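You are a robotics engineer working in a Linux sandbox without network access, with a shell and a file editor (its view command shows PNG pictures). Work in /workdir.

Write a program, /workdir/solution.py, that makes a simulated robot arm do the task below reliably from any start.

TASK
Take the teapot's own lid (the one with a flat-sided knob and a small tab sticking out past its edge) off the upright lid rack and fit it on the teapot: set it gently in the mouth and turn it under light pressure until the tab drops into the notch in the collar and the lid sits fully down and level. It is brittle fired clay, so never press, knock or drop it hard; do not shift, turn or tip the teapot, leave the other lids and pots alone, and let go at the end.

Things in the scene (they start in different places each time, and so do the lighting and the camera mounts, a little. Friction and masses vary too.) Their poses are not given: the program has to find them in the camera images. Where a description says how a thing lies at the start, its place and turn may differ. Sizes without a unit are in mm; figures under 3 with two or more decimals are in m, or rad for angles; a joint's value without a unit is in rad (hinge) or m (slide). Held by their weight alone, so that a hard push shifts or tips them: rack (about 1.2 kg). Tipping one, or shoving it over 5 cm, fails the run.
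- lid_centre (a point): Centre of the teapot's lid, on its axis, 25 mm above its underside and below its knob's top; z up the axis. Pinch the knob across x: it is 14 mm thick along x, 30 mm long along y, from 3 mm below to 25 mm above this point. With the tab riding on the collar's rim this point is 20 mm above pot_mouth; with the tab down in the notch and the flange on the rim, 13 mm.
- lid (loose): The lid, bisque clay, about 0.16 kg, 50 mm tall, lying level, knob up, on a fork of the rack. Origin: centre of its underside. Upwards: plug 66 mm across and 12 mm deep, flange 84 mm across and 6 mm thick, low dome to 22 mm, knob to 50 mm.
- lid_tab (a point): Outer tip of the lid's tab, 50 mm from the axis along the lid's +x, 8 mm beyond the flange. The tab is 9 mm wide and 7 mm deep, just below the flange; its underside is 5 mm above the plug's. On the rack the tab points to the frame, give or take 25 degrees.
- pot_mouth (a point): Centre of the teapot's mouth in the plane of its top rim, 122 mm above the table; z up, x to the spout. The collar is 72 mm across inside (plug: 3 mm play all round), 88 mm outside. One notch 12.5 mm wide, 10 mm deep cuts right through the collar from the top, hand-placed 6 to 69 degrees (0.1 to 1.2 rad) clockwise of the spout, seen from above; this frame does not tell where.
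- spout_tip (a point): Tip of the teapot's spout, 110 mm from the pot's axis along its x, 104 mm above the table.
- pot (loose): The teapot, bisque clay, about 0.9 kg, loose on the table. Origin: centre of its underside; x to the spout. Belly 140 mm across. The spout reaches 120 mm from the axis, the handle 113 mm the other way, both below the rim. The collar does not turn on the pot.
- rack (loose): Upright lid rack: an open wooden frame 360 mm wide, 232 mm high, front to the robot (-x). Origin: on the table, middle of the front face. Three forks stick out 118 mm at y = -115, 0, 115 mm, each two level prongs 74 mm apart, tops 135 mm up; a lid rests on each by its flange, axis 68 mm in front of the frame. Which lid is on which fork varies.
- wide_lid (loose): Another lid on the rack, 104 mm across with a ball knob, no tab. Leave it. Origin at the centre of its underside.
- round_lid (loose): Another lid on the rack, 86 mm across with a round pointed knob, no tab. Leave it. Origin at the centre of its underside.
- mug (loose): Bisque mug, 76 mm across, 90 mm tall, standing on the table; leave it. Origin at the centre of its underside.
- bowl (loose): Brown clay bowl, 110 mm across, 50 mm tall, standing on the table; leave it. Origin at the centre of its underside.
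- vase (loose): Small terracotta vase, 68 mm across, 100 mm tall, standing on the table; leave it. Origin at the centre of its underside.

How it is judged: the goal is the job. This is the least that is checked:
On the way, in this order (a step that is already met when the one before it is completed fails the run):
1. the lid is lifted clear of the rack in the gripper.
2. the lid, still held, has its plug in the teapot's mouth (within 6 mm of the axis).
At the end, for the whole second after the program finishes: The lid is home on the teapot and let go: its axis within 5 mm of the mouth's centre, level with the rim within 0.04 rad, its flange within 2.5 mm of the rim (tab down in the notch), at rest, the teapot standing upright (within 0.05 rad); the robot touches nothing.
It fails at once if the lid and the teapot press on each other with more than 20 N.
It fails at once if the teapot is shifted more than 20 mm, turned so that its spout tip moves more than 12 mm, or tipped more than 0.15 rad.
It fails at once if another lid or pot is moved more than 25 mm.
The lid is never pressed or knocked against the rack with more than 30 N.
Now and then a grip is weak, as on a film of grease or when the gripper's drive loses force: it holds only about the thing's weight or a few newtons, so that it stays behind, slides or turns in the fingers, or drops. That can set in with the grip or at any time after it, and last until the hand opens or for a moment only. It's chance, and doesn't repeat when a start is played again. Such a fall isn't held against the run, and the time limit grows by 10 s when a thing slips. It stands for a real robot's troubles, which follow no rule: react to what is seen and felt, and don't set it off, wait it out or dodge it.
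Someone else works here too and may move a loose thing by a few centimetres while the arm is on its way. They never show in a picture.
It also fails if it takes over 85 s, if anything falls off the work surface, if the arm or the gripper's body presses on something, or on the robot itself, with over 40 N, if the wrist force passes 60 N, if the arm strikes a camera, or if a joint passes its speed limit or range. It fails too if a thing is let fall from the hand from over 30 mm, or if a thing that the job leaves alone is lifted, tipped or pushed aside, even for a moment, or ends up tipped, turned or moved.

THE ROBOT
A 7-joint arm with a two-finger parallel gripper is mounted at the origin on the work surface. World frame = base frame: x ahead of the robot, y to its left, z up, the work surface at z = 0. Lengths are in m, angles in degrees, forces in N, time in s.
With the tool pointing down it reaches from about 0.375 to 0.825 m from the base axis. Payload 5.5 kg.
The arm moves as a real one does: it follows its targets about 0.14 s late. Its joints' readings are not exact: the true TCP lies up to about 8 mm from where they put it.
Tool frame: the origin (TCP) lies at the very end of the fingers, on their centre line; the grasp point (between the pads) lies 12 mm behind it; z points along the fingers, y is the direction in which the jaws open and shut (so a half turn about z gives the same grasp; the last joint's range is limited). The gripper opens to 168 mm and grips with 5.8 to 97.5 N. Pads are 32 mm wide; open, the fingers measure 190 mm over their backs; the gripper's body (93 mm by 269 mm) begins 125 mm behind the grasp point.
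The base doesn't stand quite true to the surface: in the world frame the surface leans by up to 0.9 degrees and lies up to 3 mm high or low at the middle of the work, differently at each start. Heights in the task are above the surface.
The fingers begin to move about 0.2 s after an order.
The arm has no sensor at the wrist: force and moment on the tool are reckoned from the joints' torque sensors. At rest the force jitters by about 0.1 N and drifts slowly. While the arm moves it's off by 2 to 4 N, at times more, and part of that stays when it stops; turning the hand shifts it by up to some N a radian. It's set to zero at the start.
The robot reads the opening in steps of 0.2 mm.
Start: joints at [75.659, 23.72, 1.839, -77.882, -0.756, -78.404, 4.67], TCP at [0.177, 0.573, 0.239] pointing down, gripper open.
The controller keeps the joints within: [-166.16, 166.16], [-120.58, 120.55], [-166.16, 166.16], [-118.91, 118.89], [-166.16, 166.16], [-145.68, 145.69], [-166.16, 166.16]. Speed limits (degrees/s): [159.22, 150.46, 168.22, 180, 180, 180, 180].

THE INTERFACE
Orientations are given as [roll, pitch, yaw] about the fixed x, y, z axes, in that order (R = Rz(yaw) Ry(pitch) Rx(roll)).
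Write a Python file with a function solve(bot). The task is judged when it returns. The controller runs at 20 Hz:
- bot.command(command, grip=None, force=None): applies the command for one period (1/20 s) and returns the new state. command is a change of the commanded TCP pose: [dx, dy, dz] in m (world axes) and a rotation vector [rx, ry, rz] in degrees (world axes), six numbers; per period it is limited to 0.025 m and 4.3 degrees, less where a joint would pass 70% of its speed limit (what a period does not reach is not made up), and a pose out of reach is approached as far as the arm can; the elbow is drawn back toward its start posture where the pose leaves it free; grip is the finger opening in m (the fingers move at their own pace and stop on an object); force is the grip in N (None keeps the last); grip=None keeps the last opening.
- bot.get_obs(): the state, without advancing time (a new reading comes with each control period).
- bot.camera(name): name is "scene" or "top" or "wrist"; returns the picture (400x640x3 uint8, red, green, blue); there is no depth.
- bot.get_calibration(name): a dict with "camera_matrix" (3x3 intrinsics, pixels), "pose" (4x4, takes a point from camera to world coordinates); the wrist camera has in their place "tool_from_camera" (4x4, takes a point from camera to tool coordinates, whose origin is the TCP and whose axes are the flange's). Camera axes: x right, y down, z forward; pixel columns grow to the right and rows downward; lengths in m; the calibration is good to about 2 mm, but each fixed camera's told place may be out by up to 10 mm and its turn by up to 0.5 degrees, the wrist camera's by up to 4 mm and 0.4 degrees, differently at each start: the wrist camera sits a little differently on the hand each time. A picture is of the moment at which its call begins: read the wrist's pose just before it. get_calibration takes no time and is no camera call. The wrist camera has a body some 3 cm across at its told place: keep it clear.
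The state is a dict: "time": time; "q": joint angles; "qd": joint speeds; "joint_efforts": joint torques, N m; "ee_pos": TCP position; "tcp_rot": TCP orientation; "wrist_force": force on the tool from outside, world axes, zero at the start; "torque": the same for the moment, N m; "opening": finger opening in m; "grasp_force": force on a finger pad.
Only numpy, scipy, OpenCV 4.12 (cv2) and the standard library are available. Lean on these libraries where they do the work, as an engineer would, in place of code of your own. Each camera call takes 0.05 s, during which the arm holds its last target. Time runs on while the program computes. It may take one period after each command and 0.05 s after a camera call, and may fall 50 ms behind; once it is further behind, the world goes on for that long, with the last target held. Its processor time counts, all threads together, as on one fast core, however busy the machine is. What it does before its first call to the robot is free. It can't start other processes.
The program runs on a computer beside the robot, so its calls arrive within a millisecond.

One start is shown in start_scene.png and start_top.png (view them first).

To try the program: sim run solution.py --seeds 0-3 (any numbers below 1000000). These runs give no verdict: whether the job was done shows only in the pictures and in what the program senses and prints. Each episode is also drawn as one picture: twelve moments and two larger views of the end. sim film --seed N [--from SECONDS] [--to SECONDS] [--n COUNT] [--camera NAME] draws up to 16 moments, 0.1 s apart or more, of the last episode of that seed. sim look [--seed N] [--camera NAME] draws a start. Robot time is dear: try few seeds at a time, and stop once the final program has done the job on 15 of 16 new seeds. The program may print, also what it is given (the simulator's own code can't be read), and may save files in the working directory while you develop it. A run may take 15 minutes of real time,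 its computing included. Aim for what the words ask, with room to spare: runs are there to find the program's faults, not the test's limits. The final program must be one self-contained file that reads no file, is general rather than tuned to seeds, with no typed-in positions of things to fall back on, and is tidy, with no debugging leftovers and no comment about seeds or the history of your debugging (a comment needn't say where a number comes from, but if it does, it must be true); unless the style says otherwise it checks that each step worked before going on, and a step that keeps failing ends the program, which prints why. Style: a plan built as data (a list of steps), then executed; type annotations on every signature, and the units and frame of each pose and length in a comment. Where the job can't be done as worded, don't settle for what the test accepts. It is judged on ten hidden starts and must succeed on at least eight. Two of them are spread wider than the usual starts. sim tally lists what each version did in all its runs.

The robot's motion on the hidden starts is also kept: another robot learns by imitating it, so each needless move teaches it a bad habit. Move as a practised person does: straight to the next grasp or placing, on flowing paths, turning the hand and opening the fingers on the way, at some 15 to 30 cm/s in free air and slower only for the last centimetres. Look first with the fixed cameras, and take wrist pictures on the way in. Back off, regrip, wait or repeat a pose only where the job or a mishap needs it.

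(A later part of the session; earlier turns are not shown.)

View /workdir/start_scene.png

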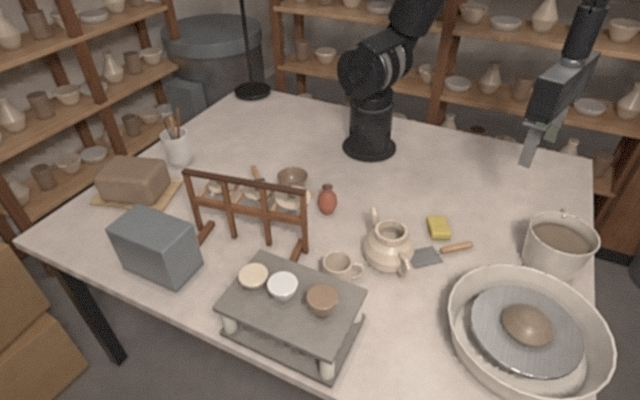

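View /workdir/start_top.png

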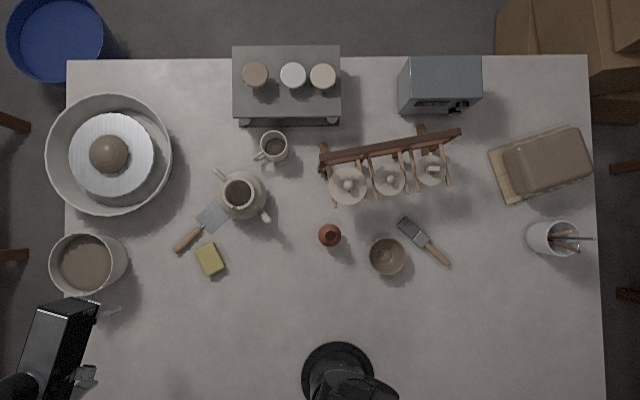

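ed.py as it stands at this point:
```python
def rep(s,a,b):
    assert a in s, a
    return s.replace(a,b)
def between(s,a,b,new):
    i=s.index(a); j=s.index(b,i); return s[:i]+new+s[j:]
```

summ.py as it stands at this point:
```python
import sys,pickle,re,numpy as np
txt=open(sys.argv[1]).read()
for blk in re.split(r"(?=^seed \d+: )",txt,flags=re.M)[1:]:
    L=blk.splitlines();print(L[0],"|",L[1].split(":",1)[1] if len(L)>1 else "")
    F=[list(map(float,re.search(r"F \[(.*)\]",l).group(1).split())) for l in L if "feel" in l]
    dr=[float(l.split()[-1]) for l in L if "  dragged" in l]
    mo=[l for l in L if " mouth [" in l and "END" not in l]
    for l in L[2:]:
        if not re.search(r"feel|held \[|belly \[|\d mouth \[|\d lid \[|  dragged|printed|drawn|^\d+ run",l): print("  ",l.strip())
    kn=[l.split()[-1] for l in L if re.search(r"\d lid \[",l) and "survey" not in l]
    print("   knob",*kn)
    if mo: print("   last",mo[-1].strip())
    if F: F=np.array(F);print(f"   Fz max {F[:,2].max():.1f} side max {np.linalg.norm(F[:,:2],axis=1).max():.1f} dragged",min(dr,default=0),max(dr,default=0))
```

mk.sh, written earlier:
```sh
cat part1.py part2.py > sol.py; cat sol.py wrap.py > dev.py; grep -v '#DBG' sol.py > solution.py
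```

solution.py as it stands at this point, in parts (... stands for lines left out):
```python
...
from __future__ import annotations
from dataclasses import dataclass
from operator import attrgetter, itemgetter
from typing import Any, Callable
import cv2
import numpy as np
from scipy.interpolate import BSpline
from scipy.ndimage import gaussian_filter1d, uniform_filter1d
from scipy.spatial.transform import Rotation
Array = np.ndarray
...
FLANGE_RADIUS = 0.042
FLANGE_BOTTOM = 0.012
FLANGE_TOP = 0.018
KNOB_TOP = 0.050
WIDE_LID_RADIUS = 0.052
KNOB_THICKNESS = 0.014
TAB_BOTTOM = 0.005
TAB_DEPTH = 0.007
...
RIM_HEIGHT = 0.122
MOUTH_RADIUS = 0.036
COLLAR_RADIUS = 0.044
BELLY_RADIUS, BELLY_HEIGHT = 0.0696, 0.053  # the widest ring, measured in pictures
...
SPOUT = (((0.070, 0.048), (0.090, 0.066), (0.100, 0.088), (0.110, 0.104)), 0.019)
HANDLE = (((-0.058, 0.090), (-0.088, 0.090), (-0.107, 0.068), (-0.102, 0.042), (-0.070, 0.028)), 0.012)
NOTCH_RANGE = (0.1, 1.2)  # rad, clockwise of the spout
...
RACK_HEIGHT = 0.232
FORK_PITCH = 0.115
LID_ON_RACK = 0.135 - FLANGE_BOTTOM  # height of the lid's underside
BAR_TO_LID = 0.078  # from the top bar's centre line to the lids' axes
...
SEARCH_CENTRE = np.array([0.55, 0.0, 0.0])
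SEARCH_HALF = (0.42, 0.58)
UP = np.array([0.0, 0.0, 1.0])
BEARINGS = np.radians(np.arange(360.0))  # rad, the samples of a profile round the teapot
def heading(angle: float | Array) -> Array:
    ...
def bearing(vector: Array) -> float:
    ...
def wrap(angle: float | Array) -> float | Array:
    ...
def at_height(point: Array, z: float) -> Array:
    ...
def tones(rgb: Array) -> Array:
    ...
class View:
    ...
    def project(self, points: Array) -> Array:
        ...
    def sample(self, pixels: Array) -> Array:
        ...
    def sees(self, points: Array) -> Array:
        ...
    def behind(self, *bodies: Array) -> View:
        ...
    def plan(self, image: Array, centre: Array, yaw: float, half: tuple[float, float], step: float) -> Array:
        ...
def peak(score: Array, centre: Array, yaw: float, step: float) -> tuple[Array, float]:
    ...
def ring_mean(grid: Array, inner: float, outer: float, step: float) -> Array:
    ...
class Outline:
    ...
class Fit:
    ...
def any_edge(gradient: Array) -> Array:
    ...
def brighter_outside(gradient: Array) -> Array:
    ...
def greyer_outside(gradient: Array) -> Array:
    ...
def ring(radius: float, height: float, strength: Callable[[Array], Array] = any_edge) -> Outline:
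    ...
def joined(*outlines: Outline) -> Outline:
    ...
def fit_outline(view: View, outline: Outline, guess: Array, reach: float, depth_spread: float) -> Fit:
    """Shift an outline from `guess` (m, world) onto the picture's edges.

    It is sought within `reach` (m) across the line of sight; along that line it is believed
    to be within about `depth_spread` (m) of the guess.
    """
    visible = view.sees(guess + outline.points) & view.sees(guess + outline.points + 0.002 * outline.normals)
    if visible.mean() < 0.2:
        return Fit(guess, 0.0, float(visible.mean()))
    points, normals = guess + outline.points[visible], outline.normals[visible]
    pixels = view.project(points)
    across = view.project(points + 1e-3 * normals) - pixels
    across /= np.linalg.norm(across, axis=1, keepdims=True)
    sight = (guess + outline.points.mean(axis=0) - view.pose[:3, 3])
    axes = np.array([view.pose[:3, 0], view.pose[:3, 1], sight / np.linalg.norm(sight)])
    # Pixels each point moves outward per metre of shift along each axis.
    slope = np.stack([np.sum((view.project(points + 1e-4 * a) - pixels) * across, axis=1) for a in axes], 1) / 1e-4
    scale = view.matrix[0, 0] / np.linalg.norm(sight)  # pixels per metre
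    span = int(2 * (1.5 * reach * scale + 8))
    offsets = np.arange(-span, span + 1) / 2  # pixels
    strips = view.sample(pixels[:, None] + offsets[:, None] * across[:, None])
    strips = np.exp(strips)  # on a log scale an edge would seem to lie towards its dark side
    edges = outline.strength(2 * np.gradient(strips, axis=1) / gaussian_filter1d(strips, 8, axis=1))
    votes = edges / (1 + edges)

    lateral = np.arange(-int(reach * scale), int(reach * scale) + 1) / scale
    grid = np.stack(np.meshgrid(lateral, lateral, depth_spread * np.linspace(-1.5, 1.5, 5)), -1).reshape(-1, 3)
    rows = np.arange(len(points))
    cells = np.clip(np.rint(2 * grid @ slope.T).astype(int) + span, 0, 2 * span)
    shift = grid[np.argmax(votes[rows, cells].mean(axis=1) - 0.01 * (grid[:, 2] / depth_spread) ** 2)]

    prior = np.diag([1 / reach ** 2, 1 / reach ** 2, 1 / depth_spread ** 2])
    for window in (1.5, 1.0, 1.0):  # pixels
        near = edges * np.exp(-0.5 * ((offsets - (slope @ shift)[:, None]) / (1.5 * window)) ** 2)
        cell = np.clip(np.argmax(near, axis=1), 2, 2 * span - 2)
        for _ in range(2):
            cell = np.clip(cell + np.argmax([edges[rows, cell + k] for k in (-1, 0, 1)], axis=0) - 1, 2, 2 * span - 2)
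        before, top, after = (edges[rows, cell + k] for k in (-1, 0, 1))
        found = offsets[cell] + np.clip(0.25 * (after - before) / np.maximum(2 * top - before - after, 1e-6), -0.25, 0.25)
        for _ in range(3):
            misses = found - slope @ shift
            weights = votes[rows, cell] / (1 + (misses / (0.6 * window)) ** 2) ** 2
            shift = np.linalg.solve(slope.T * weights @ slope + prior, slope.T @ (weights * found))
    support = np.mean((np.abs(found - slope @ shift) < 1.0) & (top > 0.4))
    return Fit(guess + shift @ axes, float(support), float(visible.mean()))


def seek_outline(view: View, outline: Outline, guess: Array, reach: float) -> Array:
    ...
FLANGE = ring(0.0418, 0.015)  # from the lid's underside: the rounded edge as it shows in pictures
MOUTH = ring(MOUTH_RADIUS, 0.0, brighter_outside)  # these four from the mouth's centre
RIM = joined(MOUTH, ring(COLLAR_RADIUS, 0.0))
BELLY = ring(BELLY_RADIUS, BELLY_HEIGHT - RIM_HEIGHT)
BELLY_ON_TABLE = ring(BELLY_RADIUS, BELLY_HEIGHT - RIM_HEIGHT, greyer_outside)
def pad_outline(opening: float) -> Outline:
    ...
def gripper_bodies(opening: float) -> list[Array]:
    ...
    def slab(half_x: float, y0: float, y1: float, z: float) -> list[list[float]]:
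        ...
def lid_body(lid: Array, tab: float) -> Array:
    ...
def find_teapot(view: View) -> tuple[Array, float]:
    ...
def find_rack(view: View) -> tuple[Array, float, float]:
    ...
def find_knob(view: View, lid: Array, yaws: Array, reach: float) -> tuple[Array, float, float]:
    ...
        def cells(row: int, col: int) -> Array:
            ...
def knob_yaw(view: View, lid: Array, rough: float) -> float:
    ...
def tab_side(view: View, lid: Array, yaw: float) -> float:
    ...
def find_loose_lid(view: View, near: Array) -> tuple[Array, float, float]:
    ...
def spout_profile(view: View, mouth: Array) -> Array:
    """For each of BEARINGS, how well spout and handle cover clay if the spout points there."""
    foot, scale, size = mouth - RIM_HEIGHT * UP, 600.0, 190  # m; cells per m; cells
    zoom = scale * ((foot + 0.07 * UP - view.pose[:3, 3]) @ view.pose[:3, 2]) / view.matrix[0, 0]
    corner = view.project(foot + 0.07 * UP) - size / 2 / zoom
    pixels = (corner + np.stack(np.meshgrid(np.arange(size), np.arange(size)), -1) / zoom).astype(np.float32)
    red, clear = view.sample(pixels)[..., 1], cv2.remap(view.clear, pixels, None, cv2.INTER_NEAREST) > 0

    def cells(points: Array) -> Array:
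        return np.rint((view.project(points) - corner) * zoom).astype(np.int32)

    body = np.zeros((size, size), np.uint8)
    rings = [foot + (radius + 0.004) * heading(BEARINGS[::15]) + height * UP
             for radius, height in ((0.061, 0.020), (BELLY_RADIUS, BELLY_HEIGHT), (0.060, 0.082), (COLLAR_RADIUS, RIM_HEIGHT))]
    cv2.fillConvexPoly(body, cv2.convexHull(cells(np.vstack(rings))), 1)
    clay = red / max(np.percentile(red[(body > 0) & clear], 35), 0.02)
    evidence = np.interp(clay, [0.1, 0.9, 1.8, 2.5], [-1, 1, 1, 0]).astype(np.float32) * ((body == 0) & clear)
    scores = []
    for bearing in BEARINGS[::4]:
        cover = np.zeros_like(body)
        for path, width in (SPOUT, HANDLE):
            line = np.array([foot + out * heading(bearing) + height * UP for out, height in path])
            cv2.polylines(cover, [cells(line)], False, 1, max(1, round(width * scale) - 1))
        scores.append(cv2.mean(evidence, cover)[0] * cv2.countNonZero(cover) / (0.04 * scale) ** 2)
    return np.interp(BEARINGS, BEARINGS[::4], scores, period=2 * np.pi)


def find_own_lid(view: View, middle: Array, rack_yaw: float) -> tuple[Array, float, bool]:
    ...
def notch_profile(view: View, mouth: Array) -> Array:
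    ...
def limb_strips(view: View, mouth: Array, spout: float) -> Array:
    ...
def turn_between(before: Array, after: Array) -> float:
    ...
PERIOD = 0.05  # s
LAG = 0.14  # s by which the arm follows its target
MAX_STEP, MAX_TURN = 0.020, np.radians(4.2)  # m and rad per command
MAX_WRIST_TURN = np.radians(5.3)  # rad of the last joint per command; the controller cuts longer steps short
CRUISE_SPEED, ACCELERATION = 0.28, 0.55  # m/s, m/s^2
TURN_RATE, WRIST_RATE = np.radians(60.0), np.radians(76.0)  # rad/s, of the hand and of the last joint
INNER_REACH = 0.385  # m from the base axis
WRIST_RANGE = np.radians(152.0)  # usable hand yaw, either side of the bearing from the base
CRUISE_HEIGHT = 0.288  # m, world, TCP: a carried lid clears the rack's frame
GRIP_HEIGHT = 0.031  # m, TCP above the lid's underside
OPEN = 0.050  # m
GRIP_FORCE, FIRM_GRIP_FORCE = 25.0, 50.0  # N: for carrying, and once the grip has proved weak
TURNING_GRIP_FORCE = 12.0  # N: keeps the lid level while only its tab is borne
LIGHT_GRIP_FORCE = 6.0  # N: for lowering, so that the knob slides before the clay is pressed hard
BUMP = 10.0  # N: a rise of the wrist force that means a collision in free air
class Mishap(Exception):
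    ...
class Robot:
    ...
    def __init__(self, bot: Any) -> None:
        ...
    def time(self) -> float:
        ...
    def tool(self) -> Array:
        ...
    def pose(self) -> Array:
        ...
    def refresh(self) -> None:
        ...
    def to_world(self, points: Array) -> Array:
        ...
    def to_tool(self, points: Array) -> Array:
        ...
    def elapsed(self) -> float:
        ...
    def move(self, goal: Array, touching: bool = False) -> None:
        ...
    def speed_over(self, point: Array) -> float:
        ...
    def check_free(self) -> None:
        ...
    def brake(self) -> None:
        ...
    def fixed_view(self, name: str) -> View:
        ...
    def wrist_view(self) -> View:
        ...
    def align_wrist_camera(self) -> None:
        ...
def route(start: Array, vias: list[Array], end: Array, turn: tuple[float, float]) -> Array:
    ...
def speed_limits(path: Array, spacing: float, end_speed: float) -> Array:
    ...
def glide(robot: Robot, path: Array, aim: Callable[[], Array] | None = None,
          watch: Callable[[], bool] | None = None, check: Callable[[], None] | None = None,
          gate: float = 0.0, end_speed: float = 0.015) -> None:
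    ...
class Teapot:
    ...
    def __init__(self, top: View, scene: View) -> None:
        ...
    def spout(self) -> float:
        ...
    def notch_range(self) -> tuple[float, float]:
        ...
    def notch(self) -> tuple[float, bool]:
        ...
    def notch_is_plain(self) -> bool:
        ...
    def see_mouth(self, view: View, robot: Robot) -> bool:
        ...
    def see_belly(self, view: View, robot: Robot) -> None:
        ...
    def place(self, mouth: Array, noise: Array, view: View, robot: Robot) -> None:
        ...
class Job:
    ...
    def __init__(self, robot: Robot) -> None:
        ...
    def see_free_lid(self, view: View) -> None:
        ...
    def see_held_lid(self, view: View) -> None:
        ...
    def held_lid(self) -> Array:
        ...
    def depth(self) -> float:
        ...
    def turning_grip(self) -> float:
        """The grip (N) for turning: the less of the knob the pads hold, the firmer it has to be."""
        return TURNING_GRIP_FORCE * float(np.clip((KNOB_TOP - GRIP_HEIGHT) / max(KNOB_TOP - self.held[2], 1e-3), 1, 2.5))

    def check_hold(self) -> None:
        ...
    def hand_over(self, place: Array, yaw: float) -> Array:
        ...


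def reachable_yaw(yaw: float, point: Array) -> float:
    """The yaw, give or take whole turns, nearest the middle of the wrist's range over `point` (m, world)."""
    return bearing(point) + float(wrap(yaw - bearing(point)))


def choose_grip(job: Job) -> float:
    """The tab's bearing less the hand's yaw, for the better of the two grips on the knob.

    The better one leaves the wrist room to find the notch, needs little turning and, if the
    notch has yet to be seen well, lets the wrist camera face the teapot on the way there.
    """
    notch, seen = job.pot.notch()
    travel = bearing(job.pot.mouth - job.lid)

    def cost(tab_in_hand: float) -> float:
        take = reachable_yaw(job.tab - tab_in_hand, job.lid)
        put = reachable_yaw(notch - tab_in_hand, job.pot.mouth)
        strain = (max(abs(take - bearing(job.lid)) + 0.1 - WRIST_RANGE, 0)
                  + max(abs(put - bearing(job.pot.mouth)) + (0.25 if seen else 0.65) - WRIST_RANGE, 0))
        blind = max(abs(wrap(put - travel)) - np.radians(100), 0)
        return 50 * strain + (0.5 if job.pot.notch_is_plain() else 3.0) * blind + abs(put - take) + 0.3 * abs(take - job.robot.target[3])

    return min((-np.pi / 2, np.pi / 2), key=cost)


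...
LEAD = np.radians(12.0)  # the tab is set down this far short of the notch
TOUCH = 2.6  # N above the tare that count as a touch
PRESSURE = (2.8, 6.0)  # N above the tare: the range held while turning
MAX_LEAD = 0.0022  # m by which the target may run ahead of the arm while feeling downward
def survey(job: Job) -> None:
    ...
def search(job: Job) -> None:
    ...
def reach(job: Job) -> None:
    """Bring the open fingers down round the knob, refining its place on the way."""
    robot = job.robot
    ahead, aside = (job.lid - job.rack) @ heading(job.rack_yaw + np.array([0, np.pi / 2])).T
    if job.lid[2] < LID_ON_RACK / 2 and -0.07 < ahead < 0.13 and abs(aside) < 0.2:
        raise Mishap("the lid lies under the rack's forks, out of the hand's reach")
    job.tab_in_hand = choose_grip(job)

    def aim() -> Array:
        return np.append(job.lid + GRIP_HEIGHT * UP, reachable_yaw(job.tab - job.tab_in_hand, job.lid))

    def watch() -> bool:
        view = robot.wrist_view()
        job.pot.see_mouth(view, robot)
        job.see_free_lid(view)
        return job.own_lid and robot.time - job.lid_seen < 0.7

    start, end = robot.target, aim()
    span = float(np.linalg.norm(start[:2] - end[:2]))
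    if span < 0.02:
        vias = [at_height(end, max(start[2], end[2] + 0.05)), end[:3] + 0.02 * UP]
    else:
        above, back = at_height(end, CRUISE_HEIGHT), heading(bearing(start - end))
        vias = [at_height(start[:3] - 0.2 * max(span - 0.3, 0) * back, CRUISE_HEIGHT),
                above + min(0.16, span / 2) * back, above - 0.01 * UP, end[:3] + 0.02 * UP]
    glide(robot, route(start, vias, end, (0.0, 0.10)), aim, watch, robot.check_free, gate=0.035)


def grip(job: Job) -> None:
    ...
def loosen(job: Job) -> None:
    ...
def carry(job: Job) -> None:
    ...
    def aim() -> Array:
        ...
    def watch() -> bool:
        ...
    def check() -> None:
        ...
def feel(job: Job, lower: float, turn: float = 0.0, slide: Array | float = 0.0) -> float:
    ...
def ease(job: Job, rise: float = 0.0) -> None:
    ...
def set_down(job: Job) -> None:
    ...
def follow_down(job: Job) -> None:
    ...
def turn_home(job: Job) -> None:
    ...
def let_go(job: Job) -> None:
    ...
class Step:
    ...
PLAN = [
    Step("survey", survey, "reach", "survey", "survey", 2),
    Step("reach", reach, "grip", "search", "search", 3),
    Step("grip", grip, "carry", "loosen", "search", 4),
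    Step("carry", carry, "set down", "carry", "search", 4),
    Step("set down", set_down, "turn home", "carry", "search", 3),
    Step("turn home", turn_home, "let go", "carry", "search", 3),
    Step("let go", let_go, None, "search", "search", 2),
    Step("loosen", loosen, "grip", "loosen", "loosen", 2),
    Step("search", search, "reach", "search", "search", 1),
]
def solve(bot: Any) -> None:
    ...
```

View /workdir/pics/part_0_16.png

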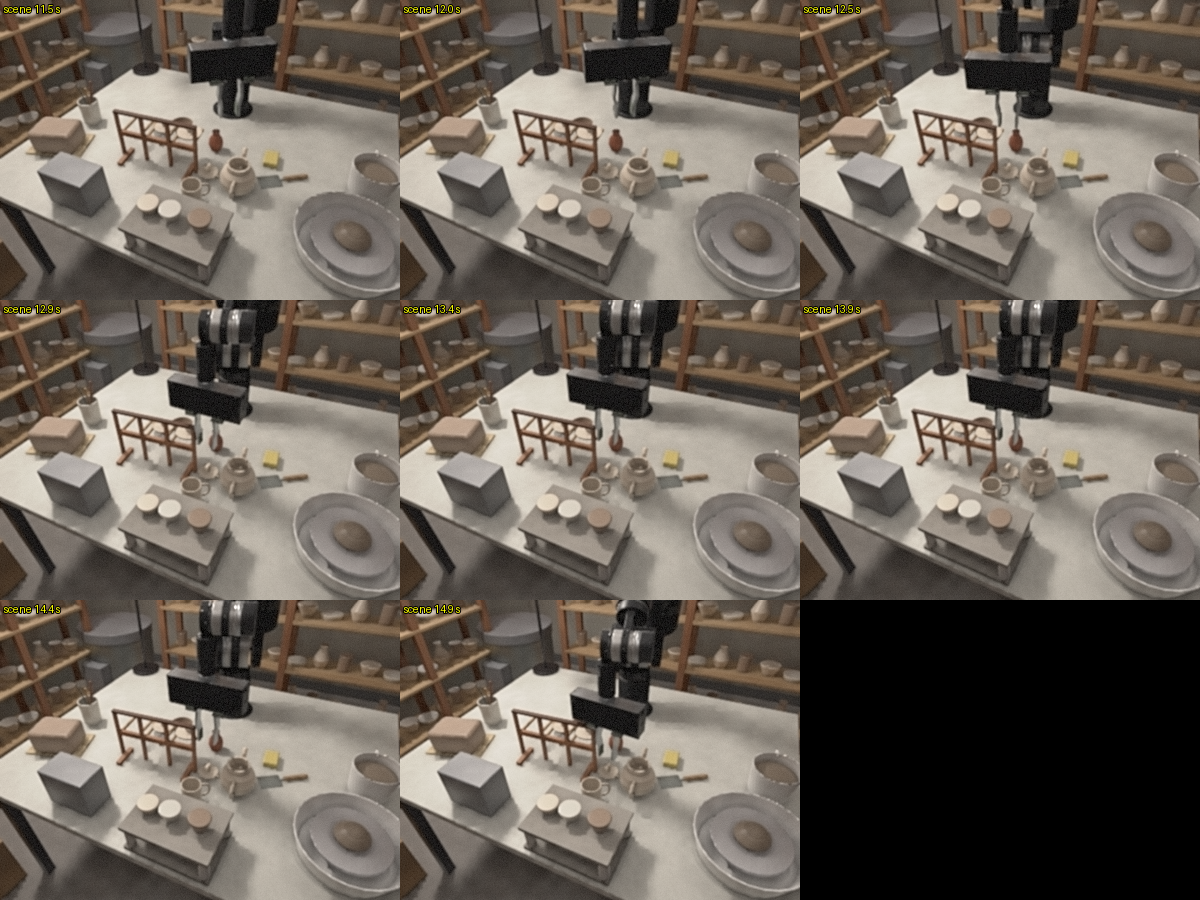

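```bash
cd /workdir && cat > e5.py <<'E'
from ed import *
s=open("part2.py").read()
s=between(s,"    ahead, aside = (job.lid - job.rack)","    job.tab_in_hand = choose_grip","")
s=rep(s,'''    start, end = robot.target, aim()
''','''    start, end = robot.target, aim()
    if job.lid[2] < LID_ON_RACK / 2 and rack_in_the_way(job, end):
        raise Mishap("the lid has fallen where the rack is in the hand's way")
''')
s=rep(s,'''def choose_grip(''','''def rack_in_the_way(job: Job, pose: Array) -> bool:
    """Whether the fingers or the gripper's body would meet the rack on the way down to a hand pose."""
    square = np.mgrid[-1:1:9j, -1:1:21j].reshape(2, -1).T
    sides = np.array([0.0, np.pi / 2])
    # Half sizes along tool x and y, and the height of the part's lower end above the TCP (m).
    for half, rise in (((0.017, OPEN / 2 + 0.020), 0.0), ((0.047, 0.135), 0.137)):
        ahead, aside = heading(job.rack_yaw + sides) @ (pose[:3] - job.rack + square * half @ heading(pose[3] + sides)).T
        frame = (np.abs(ahead - BAR_TO_LID) < 0.013) & (np.abs(aside) < 0.183) & (pose[2] + rise < RACK_HEIGHT)
        forks = (-0.053 < ahead) & (ahead < BAR_TO_LID) & (np.abs(aside) < 0.168) & (pose[2] + rise < 0.15)
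        if (frame | forks).any():
            return True
    return False


def choose_grip(''')
open("part2.py","w").write(s)
E
python3 e5.py; sh mk.sh; python3 - <<'E'
import pickle,numpy as np
from sol import *
cal,log=pickle.load(open("data/run_4a0eb3.pkl","rb"))
im=[e for e in log if e[0]=="cam" and e[1]=="top"][0][2]
v=View(tones(im),np.array(cal["top"]["camera_matrix"]),np.array(cal["top"]["pose"]),np.ones((400,640),np.uint8))
class J:pass
j=J();j.rack,j.rack_yaw,_=find_rack(v);print(j.rack,np.degrees(j.rack_yaw))
p=np.array([.5229,.0912,.036,np.radians(-6)])
print((p[:3]-j.rack)@heading(j.rack_yaw+np.array([0,np.pi/2])).T, rack_in_the_way(j,p),rack_in_the_way(j,p+[0,.06,0,0]),rack_in_the_way(j,p+[-.1,0,0,0]))
E
awk '/^seed 16: /,0' out.txt | awk '/search/,0' | cut -c1-120
```

```text
[ 0.45194757 -0.13531711  0.123     ] 3.0000000000000004
[0.08271018 0.22249332] True True False
    9.31 search [ 0.6993  0.0545 -0.0247] tab 140 score 0.27
    10.85 search [0.5225 0.0917 0.0054] tab 84 score 0.86
    11.70 mouth [0.5413 0.2263 0.1247] sup 0.81 seen 1.00 notch 137 0.292 w 0.99 -> 137.0 True spout 188
    11.70 lid [0.5226 0.0915 0.0048] sup 1.00 seen 0.92 tab 83.0 knob 0.86
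    11.90 mouth [0.5414 0.2263 0.1251] sup 0.70 seen 1.00 notch 137 0.266 w 0.99 -> 137.0 True spout 188
    11.90 lid [0.5227 0.0915 0.0049] sup 1.00 seen 0.94 tab 84.4 knob 0.87
    12.10 mouth [0.5415 0.226  0.1253] sup 0.82 seen 1.00 notch 137 0.334 w 0.96 -> 136.9 True spout 188
    12.10 lid [0.5229 0.0913 0.0046] sup 0.99 seen 1.00 tab 84.0 knob 0.85
    12.30 mouth [0.5416 0.2259 0.1253] sup 0.93 seen 1.00 notch 137 0.316 w 0.87 -> 136.9 True spout 188
    12.30 lid [0.523  0.0912 0.0046] sup 1.00 seen 1.00 tab 85.0 knob 0.83
    12.50 mouth [0.5416 0.2257 0.1254] sup 0.96 seen 1.00 notch 137 0.298 w 0.77 -> 136.8 True spout 188
    12.50 lid [0.523  0.0912 0.0048] sup 1.00 seen 0.97 tab 85.6 knob 0.89
    12.70 mouth [0.5416 0.2257 0.1255] sup 0.97 seen 1.00 notch 137 0.239 w 0.60 -> 136.8 True spout 188
    12.70 lid [0.5228 0.091  0.0046] sup 1.00 seen 0.89 tab 85.2 knob 0.84
    13.1 s, reach: the hand ran into something
    13.45 search [0.5229 0.0912 0.0053] tab 84 score 0.91
    14.28 mouth [0.5416 0.2256 0.1257] sup 0.96 seen 1.00 notch 137 0.126 w 0.53 -> 136.8 True spout 188
    14.28 lid [0.5227 0.0912 0.0046] sup 1.00 seen 0.89 tab 84.0 knob 0.92
    14.47 mouth [0.5417 0.2255 0.1258] sup 0.94 seen 1.00 notch 137 0.110 w 0.51 -> 136.8 True spout 188
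    14.47 lid [0.5228 0.0911 0.0051] sup 1.00 seen 0.89 tab 85.0 knob 0.91
    14.68 mouth [0.5417 0.2254 0.126 ] sup 0.96 seen 1.00 notch 314 0.029 w 0.44 -> 136.8 True spout 188
    14.68 lid [0.5228 0.091  0.005 ] sup 1.00 seen 0.87 tab 84.6 knob 0.89
seed 15 drawn, picture: /workdir/pics/film_39_15.png
seed 16 drawn, picture: /workdir/pics/film_39_16.png
2 run
```

```bash
cd /workdir && python3 -m pyflakes solution.py 2>&1 | head; awk 'length>120{print FILENAME": "FNR": "length}' solution.py; python3 - <<'E'
import ast,re
src=open("solution.py").read();t=ast.parse(src)
for n in ast.walk(t):
    if isinstance(n,ast.FunctionDef):
        if n.returns is None or any(a.annotation is None and a.arg!="self" for a in n.args.args+([n.args.vararg] if n.args.vararg else [])): print("ann",n.name)
        st={x.id for x in ast.walk(n) if isinstance(x,ast.Name) and isinstance(x.ctx,ast.Store)}|{a.arg for a in n.args.args}
        ld={x.id for x in ast.walk(n) if isinstance(x,ast.Name) and isinstance(x.ctx,ast.Load)}
        if st-ld-{"_","self"}: print("unused",n.name,st-ld)
names=[n.name for n in ast.walk(t) if isinstance(n,(ast.FunctionDef,ast.ClassDef))]+re.findall(r"\b[A-Z][A-Z_]+\b",src)+re.findall(r"self\.(\w+)",src)
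print([n for n in set(names) if len(re.findall(r"\b"+n+r"\b",src))<2])
E
sed -n '/^LEAD =/,$p' solution.py
```

```text
solution.py: 230: 122
solution.py: 413: 127
solution.py: 839: 121
solution.py: 865: 121
solution.py: 888: 137
['WARP_INVERSE_MAP', 'BORDER_REPLICATE']
LEAD = np.radians(12.0)  # the tab is set down this far short of the notch
TOUCH = 2.6  # N above the tare that count as a touch
PRESSURE = (2.8, 6.0)  # N above the tare: the range held while turning
MAX_LEAD = 0.0022  # m by which the target may run ahead of the arm while feeling downward


def survey(job: Job) -> None:
    """Find the teapot, its notch and the lid with the fixed cameras."""
    robot = job.robot
    robot.align_wrist_camera()
    top, scene = robot.fixed_view("top"), robot.fixed_view("scene")
    job.pot = Teapot(top, scene)
    job.rack, job.rack_yaw, score = find_rack(top)
    if score < 0.05:
        raise Mishap("no rack with lids in the top picture")
    job.lid, job.tab, job.own_lid = find_own_lid(top, job.rack, job.rack_yaw)


def search(job: Job) -> None:
    """After a mishap: open the hand and find the lid again, from nearby if possible."""
    robot = job.robot
    robot.grip, job.holding, job.lid_seen = OPEN, False, -np.inf
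    for _ in range(8):
        robot.move(robot.target, touching=True)
    here = robot.target
    behind = np.append(at_height(job.lid - 0.07 * heading(here[3]), CRUISE_HEIGHT), here[3])
    for vantage in (np.append(at_height(here, max(here[2], job.lid[2] + 0.085)), here[3]), behind, job.home):
        start = robot.target
        if np.linalg.norm(vantage[:3] - start[:3]) > 0.01:
            far = np.linalg.norm(vantage[:2] - start[:2]) > 0.01
            vias = [at_height(start, CRUISE_HEIGHT + 0.01), at_height(vantage, CRUISE_HEIGHT)] if far else []
            glide(robot, route(start, vias, vantage, (0.05, 0.0)), end_speed=0.06)
        view = robot.fixed_view("top") if vantage is job.home else robot.wrist_view()
        for support in (job.rest, job.pot.mouth - 0.009 * UP):
            if job.own_lid and vantage is not job.home and np.linalg.norm((support - job.lid)[:2]) < 0.02:
                job.lid = support
                job.see_free_lid(view)
                if np.isfinite(job.lid_seen):
                    return
        lid, tab, score = find_loose_lid(view, job.lid)
        if score > 0.5:
            job.lid, job.tab, job.own_lid = lid, tab, True
            return
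    raise Mishap("the lid is nowhere to be seen knob up")


def reach(job: Job) -> None:
    """Bring the open fingers down round the knob, refining its place on the way."""
    robot = job.robot
    job.tab_in_hand = choose_grip(job)

    def aim() -> Array:
        return np.append(job.lid + GRIP_HEIGHT * UP, reachable_yaw(job.tab - job.tab_in_hand, job.lid))

    def watch() -> bool:
        view = robot.wrist_view()
        job.pot.see_mouth(view, robot)
        job.see_free_lid(view)
        return job.own_lid and robot.time - job.lid_seen < 0.7

    start, end = robot.target, aim()
    if job.lid[2] < LID_ON_RACK / 2 and rack_in_the_way(job, end):
        raise Mishap("the lid has fallen where the rack is in the hand's way")
    span = float(np.linalg.norm(start[:2] - end[:2]))
    if span < 0.02:
        vias = [at_height(end, max(start[2], end[2] + 0.05)), end[:3] + 0.02 * UP]
    else:
        above, back = at_height(end, CRUISE_HEIGHT), heading(bearing(start - end))
        vias = [at_height(start[:3] - 0.2 * max(span - 0.3, 0) * back, CRUISE_HEIGHT),
                above + min(0.16, span / 2) * back, above - 0.01 * UP, end[:3] + 0.02 * UP]
    glide(robot, route(start, vias, end, (0.0, 0.10)), aim, watch, robot.check_free, gate=0.035)


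def grip(job: Job) -> None:
    """Pinch the knob."""
    robot = job.robot
    on_pot = np.linalg.norm(job.lid - job.pot.mouth) < 0.02
    robot.grip, robot.force = 0.0, TURNING_GRIP_FORCE if on_pot else GRIP_FORCE
    for _ in range(16):
        robot.move(robot.target, touching=True)
        if robot.state["grasp_force"] > 0.6 * robot.force:
            break
    if abs(robot.state["opening"] - KNOB_THICKNESS) > 0.003:
        raise Mishap("the fingers did not close on the knob")
    job.held, job.held_fits, job.holding = robot.to_tool(job.lid) * [1, 0, 1], [], True
    job.rest, job.slid = job.lid, False
    if robot.state["grasp_force"] < 0.4 * robot.force:
        raise Mishap("the grip is too weak")


def loosen(job: Job) -> None:
    """Open the fingers just clear of the knob, for a fresh grip."""
    robot = job.robot
    robot.grip, job.holding = KNOB_THICKNESS + 0.012, False
    for _ in range(20):
        robot.move(robot.target, touching=True)
        if robot.state["opening"] > KNOB_THICKNESS + 0.008:
            return
    raise Mishap("the fingers did not open")


def carry(job: Job) -> None:
    """Lift the lid clear and bring it to just above the mouth, its tab a little short of the notch."""
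    robot, pot = job.robot, job.pot
    start, robot.forces = robot.target, robot.forces[-1:]
    put = reachable_yaw(pot.notch()[0] - job.tab_in_hand, pot.mouth)
    job.sense = 1.0 if put > start[3] else -1.0

    def aim() -> Array:
        notch, seen = pot.notch()
        tab = notch - job.sense * LEAD if seen else pot.notch_range()[int(job.sense < 0)]
        yaw = np.clip(put + wrap(tab - job.tab_in_hand - put) - bearing(pot.mouth), -WRIST_RANGE, WRIST_RANGE)
        return job.hand_over(pot.mouth + 0.007 * UP, bearing(pot.mouth) + yaw)

    def watch() -> bool:
        view = robot.wrist_view()
        job.see_held_lid(view)
        view = view.behind(lid_body(job.held_lid(), job.tab))
        if not pot.see_mouth(view, robot):
            pot.see_belly(view, robot)
        return robot.time - pot.seen < 0.7

    def check() -> None:
        job.check_hold()
        at_pot = np.linalg.norm(job.lid - pot.mouth) < 0.028
        insecure = job.slid or robot.state["grasp_force"] < 0.4 * GRIP_FORCE
        robot.force = LIGHT_GRIP_FORCE if at_pot else FIRM_GRIP_FORCE if insecure else GRIP_FORCE
        robot.check_free()

    end = aim()
    travel, span = bearing(end - start), float(np.linalg.norm(end[:2] - start[:2]))
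    # The lid hides the mouth from above, so for a look at it the wrist camera has to arrive facing it.
    if span < 0.1:
        approach = 0.14 * heading(end[3])
    elif pot.notch_is_plain():
        approach = min(0.14, span / 3) * heading(travel)
    else:
        approach = 0.16 * heading(end[3] + np.clip(wrap(travel - end[3]), -1.2, 1.2))
    vias = [start[:3] + 0.05 * UP, at_height(start, CRUISE_HEIGHT + 0.005),
            at_height(start[:3] + min(0.1, span / 3) * heading(travel), CRUISE_HEIGHT),
            at_height(end[:3] - approach, CRUISE_HEIGHT), at_height(end, CRUISE_HEIGHT - 0.01), end[:3] + 0.03 * UP]
    glide(robot, route(start, vias, end, (0.04, 0.08)), aim, watch, check, gate=0.008, end_speed=0.012)


def feel(job: Job, lower: float, turn: float = 0.0, slide: Array | float = 0.0) -> float:
    """One period of lowering (m), turning (rad) and sliding (m, world) the lid, yielding to side forces.

    Returns how hard (N) the lid then presses down.
    """
    robot = job.robot
    side = (np.mean(robot.forces[-3:], axis=0) - job.tare) * [1, 1, 0]
    give = 0.0006 * robot.elapsed * side * max(1 - 2.0 / max(np.linalg.norm(side), 1e-6), 0)
    goal = robot.target + np.append(give + slide - lower * UP, 0.0)
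    goal += job.hand_over(np.zeros(3), goal[3] + turn) - job.hand_over(np.zeros(3), goal[3])
    goal[2] = max(goal[2], min(robot.pose[2] - MAX_LEAD, robot.target[2]))
    robot.move(goal, touching=True)
    job.check_hold()
    return float(robot.forces[-1][2] - job.tare[2])


def ease(job: Job, rise: float = 0.0) -> None:
    """Take back the target's lead over the sinking arm, and `rise` (m) more, so that the push stops growing."""
    robot = job.robot
    height = max(robot.pose[2] - 0.0004, robot.target[2] + 0.0005) + rise
    robot.move(np.append(at_height(robot.target, height), robot.target[3]), touching=True)


def set_down(job: Job) -> None:
    """Lower the plug into the mouth until the tab touches the rim."""
    robot, pot = job.robot, job.pot
    job.tare = np.median(robot.forces[-6:], axis=0)
    for period in range(160):
        if period % 5 == 0 and not 0.0 < job.depth() < TAB_BOTTOM + 0.003:
            view = robot.wrist_view()
            job.see_held_lid(view)
            if job.depth() < -0.001:
                pot.see_belly(view.behind(lid_body(job.held_lid(), job.tab)), robot)
            robot.refresh()
        depth, miss = job.depth(), (pot.mouth - job.held_lid()) * [1, 1, 0]
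        off = float(np.linalg.norm(miss))
        centred = depth > 0 or off < 0.0015 - 0.15 * depth
        speed = centred * np.interp(depth, [-0.006, -0.003, 0.001, 0.003], [0.012, 0.007, 0.007, 0.004])
        slide = miss / max(off, 1e-6) * np.clip(2.0 * (off - 0.0006), 0, 0.04)
        if feel(job, speed * robot.elapsed, slide=slide * robot.elapsed) > TOUCH:
            break
        job.tare += 0.1 * (np.median(robot.forces[-8:-2], axis=0) - job.tare)
        if depth > FLANGE_BOTTOM + 0.006:
            raise Mishap("the lid met no rim")
    else:
        raise Mishap("the lid would not centre on the mouth")
    ease(job)
    job.riding = job.depth()
    if job.riding < 0.0012 and not job.doubted_touch:
        job.doubted_touch = True
        raise Mishap("the plug landed on the rim")


def follow_down(job: Job) -> None:
    """Lower the lid, without turning it, until it is borne again.

    Until it hangs free the knob may be sliding up the fingers, so it is watched. Close to the
    seat no picture is taken, as that would delay the stop.
    """
    robot = job.robot
    for period in range(80):
        sunk, free = job.depth() - job.riding, robot.force == LIGHT_GRIP_FORCE
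        press = feel(job, (0.006 if sunk < 0.003 else 0.003) * robot.elapsed)
        if press > (TOUCH if free else PRESSURE[1]):
            return
        if sunk > TAB_DEPTH + 0.006:
            break
        if sunk > 0.002 and press < 0.5 * TOUCH:
            robot.force = LIGHT_GRIP_FORCE
        elif period % 3 == 2 and press > 0.5 * TOUCH and not free:
            job.see_held_lid(robot.wrist_view())
            robot.refresh()
    raise Mishap("the lid met no seat")


def turn_home(job: Job) -> None:
    """Turn the lid under light pressure until the tab drops, and follow it down."""
    robot, pot = job.robot, job.pot
    if job.riding > FLANGE_BOTTOM - 0.0015:
        return  # the tab went straight into the notch
    (notch, seen), (low, high) = pot.notch(), pot.notch_range()
    limbs, job.slid, robot.force = None, False, job.turning_grip()
    level, press, excess, rate, reversals, weak = job.riding, PRESSURE[0], 0.0, 0.0, 0, 0
    for period in range(500):
        dragged = 0.0
        if period % 3 == 0:
            view = robot.wrist_view()
            job.see_held_lid(view)
            strips = limb_strips(view, pot.mouth, pot.spout)
            limbs = strips if limbs is None else limbs
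            dragged = job.sense * turn_between(limbs, strips)
            robot.refresh()
        weak = weak + 1 if robot.state["grasp_force"] < 0.5 * LIGHT_GRIP_FORCE else 0
        if weak > 10:
            job.holding = False
            raise Mishap("the grip is too weak to turn the lid")
        if dragged > np.radians(1.8):  # the pot follows the lid, so the tab has caught in the notch
            robot.force = LIGHT_GRIP_FORCE
            ease(job, 0.001)
            for _ in range(4):
                feel(job, 0.0, -job.sense * (dragged + rate * LAG) / 4)
            follow_down(job)
            return
        if job.depth() > level + 0.0013:
            follow_down(job)
            # A lid that gives in the fingers can sink halfway by tilting, its tab still on the rim.
            early = job.slid and (not seen or job.sense * wrap(notch - job.tab) > 0.09)
            if job.depth() > job.riding + (0.85 if early else 0.6) * TAB_DEPTH:
                return
            ease(job)
            robot.force = job.turning_grip()
            level, press, excess, rate = job.depth(), PRESSURE[0], 0.0, 0.0
        tab = notch + wrap(job.tab - notch)
        wrist = job.sense * (robot.target[3] - bearing(pot.mouth))
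        if wrist > WRIST_RANGE + 0.1 or (tab > high + 0.05 if job.sense > 0 else tab < low - 0.05):
            job.sense, rate, reversals = -job.sense, 0.0, reversals + 1
            if reversals == 2:
                break
        # The lid turns only while the rim bears the tab, so it comes to rest by itself over the notch.
        dt = robot.elapsed
        wanted = np.radians(9.0 if seen and abs(tab - notch) < 0.3 else 11.0) * np.clip((press - 0.8) / 1.4, 0, 1)
        rate += (wanted - rate) * min(1.0, dt / 0.12)
        change = 0.6 * (press - np.clip(press, *PRESSURE) - excess)
        excess += change
        lower = -0.00025 * change + dt * (0.003 * (excess < -1.5) - 0.0004 * excess)
        press = feel(job, lower, job.sense * rate * dt)
    job.holding = False  # a fresh grip may give the wrist the room it lacks
    raise Mishap("the tab found no notch")


def let_go(job: Job) -> None:
    """Open the fingers, rise, and see that the lid has stayed home."""
    robot, pot = job.robot, job.pot
    print(f"{robot.time:.1f} s: the lid has sunk {1e3 * (job.depth() - job.riding):.1f} mm since it touched the rim.")
    robot.grip, job.holding = OPEN, False
    ease(job, 0.0028)
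    for _ in range(20):
        robot.move(robot.target, touching=True)
        if robot.state["opening"] > KNOB_THICKNESS + 0.004:
            break
    glide(robot, route(robot.target, [], robot.target + [0, 0, 0.06, 0], (0.0, 0.0)), end_speed=0.08)
    view = robot.wrist_view()
    fit = fit_outline(view, FLANGE, job.lid, 0.005, 0.005)
    if fit.support < 0.5 or fit.origin[2] > job.lid[2] + 0.004 or np.linalg.norm((fit.origin - pot.mouth)[:2]) > 0.005:
        raise Mishap("the lid does not sit fully down")


# ---------------------------------------------------------------------------- the plan

@dataclass(frozen=True)
class Step:
    """One step of the plan. It checks its own result and raises a Mishap if it did not work."""

    name: str
    run: Callable[[Job], None]
    then: str | None  # the next step
    if_held: str  # where to go on after a mishap with the lid still in the hand
    if_not_held: str  # and without it
    tries: int  # mishaps of this step after which the program gives up


PLAN = [
    Step("survey", survey, "reach", "survey", "survey", 2),
    Step("reach", reach, "grip", "search", "search", 3),
    Step("grip", grip, "carry", "loosen", "search", 4),
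    Step("carry", carry, "set down", "carry", "search", 4),
    Step("set down", set_down, "turn home", "carry", "search", 3),
    Step("turn home", turn_home, "let go", "carry", "search", 3),
    Step("let go", let_go, None, "search", "search", 2),
    Step("loosen", loosen, "grip", "loosen", "loosen", 2),
    Step("search", search, "reach", "search", "search", 1),
]


def solve(bot: Any) -> None:
    """Run the plan."""
    job = Job(Robot(bot))
    steps = {step.name: step for step in PLAN}
    mishaps = dict.fromkeys(steps, 0)
    name: str | None = PLAN[0].name
    while name:
        step = steps[name]
        try:
            step.run(job)
            name = step.then
        except Mishap as mishap:
            job.robot.brake()
            mishaps[name] += 1
            print(f"{job.robot.time:.1f} s, {name}: {mishap}")
            if mishaps[name] >= step.tries:
                print(f"Giving up: '{name}' has used up its {step.tries} tries.")
                return
            name = step.if_held if job.holding else step.if_not_held
    print(f"The lid is home after {job.robot.time:.1f} s.")
```

```bash
cd /workdir && cat > e6.py <<'E'
from ed import *
a=open("part1.py").read(); s=open("part2.py").read()
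s=between(s,"def turn_home(","def let_go(",'''def unwind(job: Job, turn: float) -> None:
    """Turn a lid whose tab has caught on the notch's far side back by `turn` (rad), and let it down."""
    job.robot.force = LIGHT_GRIP_FORCE
    ease(job, 0.001)
    for _ in range(4):
        feel(job, 0.0, -job.sense * turn / 4)
    follow_down(job)


def turn_home(job: Job) -> None:
    """Turn the lid under light pressure until the tab drops, and follow it down."""
    robot, pot = job.robot, job.pot
    if job.riding > FLANGE_BOTTOM - 0.0015:
        return  # the tab went straight into the notch
    (notch, seen), (low, high) = pot.notch(), pot.notch_range()
    job.slid, robot.force = False, job.turning_grip()
    limbs = None  # the spout and handle as they lay before the turn
    level = job.riding  # m: the depth from which a drop is reckoned
    pressure = PRESSURE
    press, excess = pressure[0], 0.0  # N: as felt, and smoothed beyond the range held
    rate = 0.0  # rad/s
    reversals = weak_periods = 0
    for period in range(500):
        dragged = 0.0  # rad by which the pot has followed the lid
        if period % 3 == 0:
            view = robot.wrist_view()
            job.see_held_lid(view)
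            strips = limb_strips(view, pot.mouth, pot.spout)
            limbs = strips if limbs is None else limbs
            dragged = job.sense * turn_between(limbs, strips)
            print(f"  dragged {np.degrees(dragged):.1f}")  #DBG
            robot.refresh()
        weak_periods = weak_periods + 1 if robot.state["grasp_force"] < 0.5 * LIGHT_GRIP_FORCE else 0
        if weak_periods > 10:
            job.holding = False
            raise Mishap("the grip is too weak to turn the lid")
        tab = notch + wrap(job.tab - notch)
        short = job.sense * (notch - tab)  # rad still to go
        if dragged > MAX_DRAG and seen and short > 0.02 and pressure == PRESSURE:  # by friction alone
            pressure, limbs, notch = LOW_PRESSURE, None, notch + job.sense * dragged
        elif dragged > MAX_DRAG:
            unwind(job, dragged + rate * LAG)
            print(f"DRAGGED sunk {(job.depth() - job.riding) * 1e3:.1f}")  #DBG
            return
        if job.depth() > level + 0.0013:
            follow_down(job)
            print(f"DOWN sunk {(job.depth() - job.riding) * 1e3:.1f}")  #DBG
            # A lid that gives in the fingers can sink halfway by tilting, its tab still on the rim.
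            doubtful = job.slid and (not seen or short > 0.09)
            if job.depth() > job.riding + (0.85 if doubtful else 0.6) * TAB_DEPTH:
                return
            ease(job)
            robot.force = job.turning_grip()
            level, press, excess, rate = job.depth(), pressure[0], 0.0, 0.0
        wrist = job.sense * (robot.target[3] - bearing(pot.mouth))
        if wrist > WRIST_RANGE + 0.1 or (tab > high + 0.05 if job.sense > 0 else tab < low - 0.05):
            job.sense, rate, reversals = -job.sense, 0.0, reversals + 1
            if reversals == 2:
                break
        # The lid turns only while the rim bears the tab, so it comes to rest by itself over the notch.
        dt = robot.elapsed
        wanted = np.radians(9.0 if seen and abs(short) < 0.3 else 11.0) * np.clip((press - 0.8) / 1.4, 0, 1)
        rate += (wanted - rate) * min(1.0, dt / 0.12)
        change = 0.6 * (press - np.clip(press, *pressure) - excess)
        excess += change
        lower = -0.00025 * change + dt * (0.003 * (excess < -1.5) - 0.0004 * excess)
        press = feel(job, lower, job.sense * rate * dt)
    job.holding = False  # a fresh grip may give the wrist the room it lacks
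    raise Mishap("the tab found no notch")


''')
s=rep(s,"LEAD = np.radians(12.0)  # the tab","LEAD = np.radians(12.0)  # rad: the tab")
s=rep(s,'''MAX_LEAD = 0.0022''','''LOW_PRESSURE = (1.8, 3.4)  # N: the same once friction has begun to turn the pot
MAX_DRAG = np.radians(1.8)  # rad by which the pot may be seen to follow the lid
MAX_LEAD = 0.0022''')
s=rep(s,'''        return TURNING_GRIP_FORCE * float(np.clip((KNOB_TOP - GRIP_HEIGHT) / max(KNOB_TOP - self.held[2], 1e-3), 1, 2.5))
''','''        overlap = max(KNOB_TOP - self.held[2], 1e-3)  # m
        return TURNING_GRIP_FORCE * float(np.clip((KNOB_TOP - GRIP_HEIGHT) / overlap, 1, 2.5))
''')
s=rep(s,'''        ahead, aside = heading(job.rack_yaw + sides) @ (pose[:3] - job.rack + square * half @ heading(pose[3] + sides)).T
''','''        footprint = pose[:3] + square * half @ heading(pose[3] + sides)
        ahead, aside = heading(job.rack_yaw + sides) @ (footprint - job.rack).T
''')
s=rep(s,'''        return 50 * strain + (0.5 if job.pot.notch_is_plain() else 3.0) * blind + abs(put - take) + 0.3 * abs(take - job.robot.target[3])
''','''        turning = abs(put - take) + 0.3 * abs(take - job.robot.target[3])
        return 50 * strain + (0.5 if job.pot.notch_is_plain() else 3.0) * blind + turning
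''')
a=rep(a,'''        found = offsets[cell] + np.clip(0.25 * (after - before) / np.maximum(2 * top - before - after, 1e-6), -0.25, 0.25)
''','''        found = offsets[cell] + 0.25 * np.clip((after - before) / np.maximum(2 * top - before - after, 1e-6), -1, 1)
''')
a=between(a,"    rings = [foot + (radius","    cv2.fillConvexPoly(body",'''    section = ((0.061, 0.020), (BELLY_RADIUS, BELLY_HEIGHT), (0.060, 0.082), (COLLAR_RADIUS, RIM_HEIGHT))  # m
    rings = [foot + (radius + 0.004) * heading(BEARINGS[::15]) + height * UP for radius, height in section]
''')
a=rep(a,"for bearing in BEARINGS[::4]:","for spout in BEARINGS[::4]:")
a=rep(a,"foot + out * heading(bearing) + height","foot + out * heading(spout) + height")
open("part1.py","w").write(a); open("part2.py","w").write(s)
E
python3 e6.py; sh mk.sh; awk 'length>120{print FNR": "length}' solution.py; python3 -c "import solution"; sim run dev.py --seeds 20-23 > out.txt; python3 summ.py out.txt
```

```text
seed 20: ran (30.82 s, 0.07 s of it while the program computed) |  {'wrist_N': 12.42, 'joint_speed': 0.27}
   LOG fa4779
   survey [0.4453 0.2316 0.1204] spout 148 notch 120.24195345227774 True lid [ 0.4848 -0.1047  0.1222] 3.000000000000001 mount [ 0.0688 -0.025  -0.2356]
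   8.42 SLID
   TOUCH depth 9.3
   DOWN sunk 4.7
   14.4 s: the lid has sunk 4.7 mm since it touched the rim.
   END rose 6.5 sup 0.95 lid-mouth [-0.3  0.3 -7.5] knob along tab 1.0 0.35 tab-notch -0.3 side 0
   15.2 s, let go: the lid does not sit fully down
   20.52 SLID
   TOUCH depth 8.6
   DOWN sunk 4.0
   DRAGGED sunk 4.4
   28.6 s: the lid has sunk 4.4 mm since it touched the rim.
   END rose 0.5 sup 0.92 lid-mouth [  0.1   0.2 -12.5] knob along tab 0.0 0.37 tab-notch 3.7 side 0
   The lid is home after 29.5 s.
   knob 0.79 0.85 0.85 0.81 0.05 -0.11 0.06 0.28 0.41 0.46 0.38 0.41 0.49 0.48
   last 19.52 mouth [0.4489 0.2459 0.122 ] sup 0.97 seen 0.71 notch 121 0.422 w 0.97 -> 120.2 True spout 148
   Fz max 12.5 side max 4.2 dragged -0.5 2.5
seed 21: ran (16.23 s, 0.23 s of it while the program computed) |  {'wrist_N': 4.73, 'joint_speed': 0.5}
   LOG c93164
   survey [0.5093 0.2756 0.1216] spout 272 notch 206.72685297903033 True lid [ 0.5341 -0.2286  0.1228] -32.0 mount [ 0.0672 -0.0257 -0.2361]
   TOUCH depth 5.5
   DOWN sunk 6.8
   14.0 s: the lid has sunk 6.8 mm since it touched the rim.
   END rose -1.2 sup 0.98 lid-mouth [  0.4   1.1 -13.4] knob along tab -2.0 -0.14 tab-notch 0.9 side 0
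   The lid is home after 14.8 s.
   knob 0.84 0.88 0.84 0.86 0.88
   last 7.88 mouth [0.5038 0.2707 0.1245] sup 0.98 seen 0.69 notch 68 0.026 w 0.56 -> 207.8 True spout 272
   Fz max 5.6 side max 2.7 dragged -0.0 -0.0
seed 22: ran (16.8 s) |  {'wrist_N': 7.13, 'joint_speed': 0.5}
   LOG f739a0
   survey [0.4366 0.3173 0.1213] spout 320 notch 256.31527788141517 True lid [ 0.5768 -0.2153  0.123 ] 11.0 mount [ 0.0691 -0.0258 -0.2386]
   TOUCH depth 4.2
   DOWN sunk 1.5
   DOWN sunk 8.4
   14.6 s: the lid has sunk 8.4 mm since it touched the rim.
   END rose 1.0 sup 1.00 lid-mouth [  0.8   0.1 -11.6] knob along tab -1.0 0.86 tab-notch -1.2 side 0
   The lid is home after 15.4 s.
   knob 0.95 0.92 0.72 0.16 0.36 0.46
   last 7.95 mouth [0.4409 0.3259 0.122 ] sup 0.98 seen 1.00 notch 258 0.277 w 0.78 -> 257.6 True spout 320
   Fz max 8.6 side max 3.6 dragged -0.0 -0.0
seed 23: ran (16.22 s, 0.07 s of it while the program computed) |  {'wrist_N': 6.18, 'joint_speed': 0.24}
   LOG d34fd8
   survey [0.4408 0.3425 0.121 ] spout 60 notch 31.073705186495303 True lid [ 0.5938 -0.0484  0.1224] -17.0 mount [ 0.0701 -0.0258 -0.2334]
   TOUCH depth 4.6
   DOWN sunk 8.2
   14.0 s: the lid has sunk 8.2 mm since it touched the rim.
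   END rose 0.4 sup 0.91 lid-mouth [  2.3   1.  -12.4] knob along tab 0.0 0.44 tab-notch 1.6 side 0
   The lid is home after 14.9 s.
   knob 0.84 0.13 -0.02 0.09 0.16 0.26
   last 7.12 mouth [0.4406 0.3525 0.1227] sup 0.95 seen 0.66 notch 31 0.307 w 0.96 -> 31.5 True spout 60
   Fz max 8.2 side max 2.9 dragged 0.0 0.0
```

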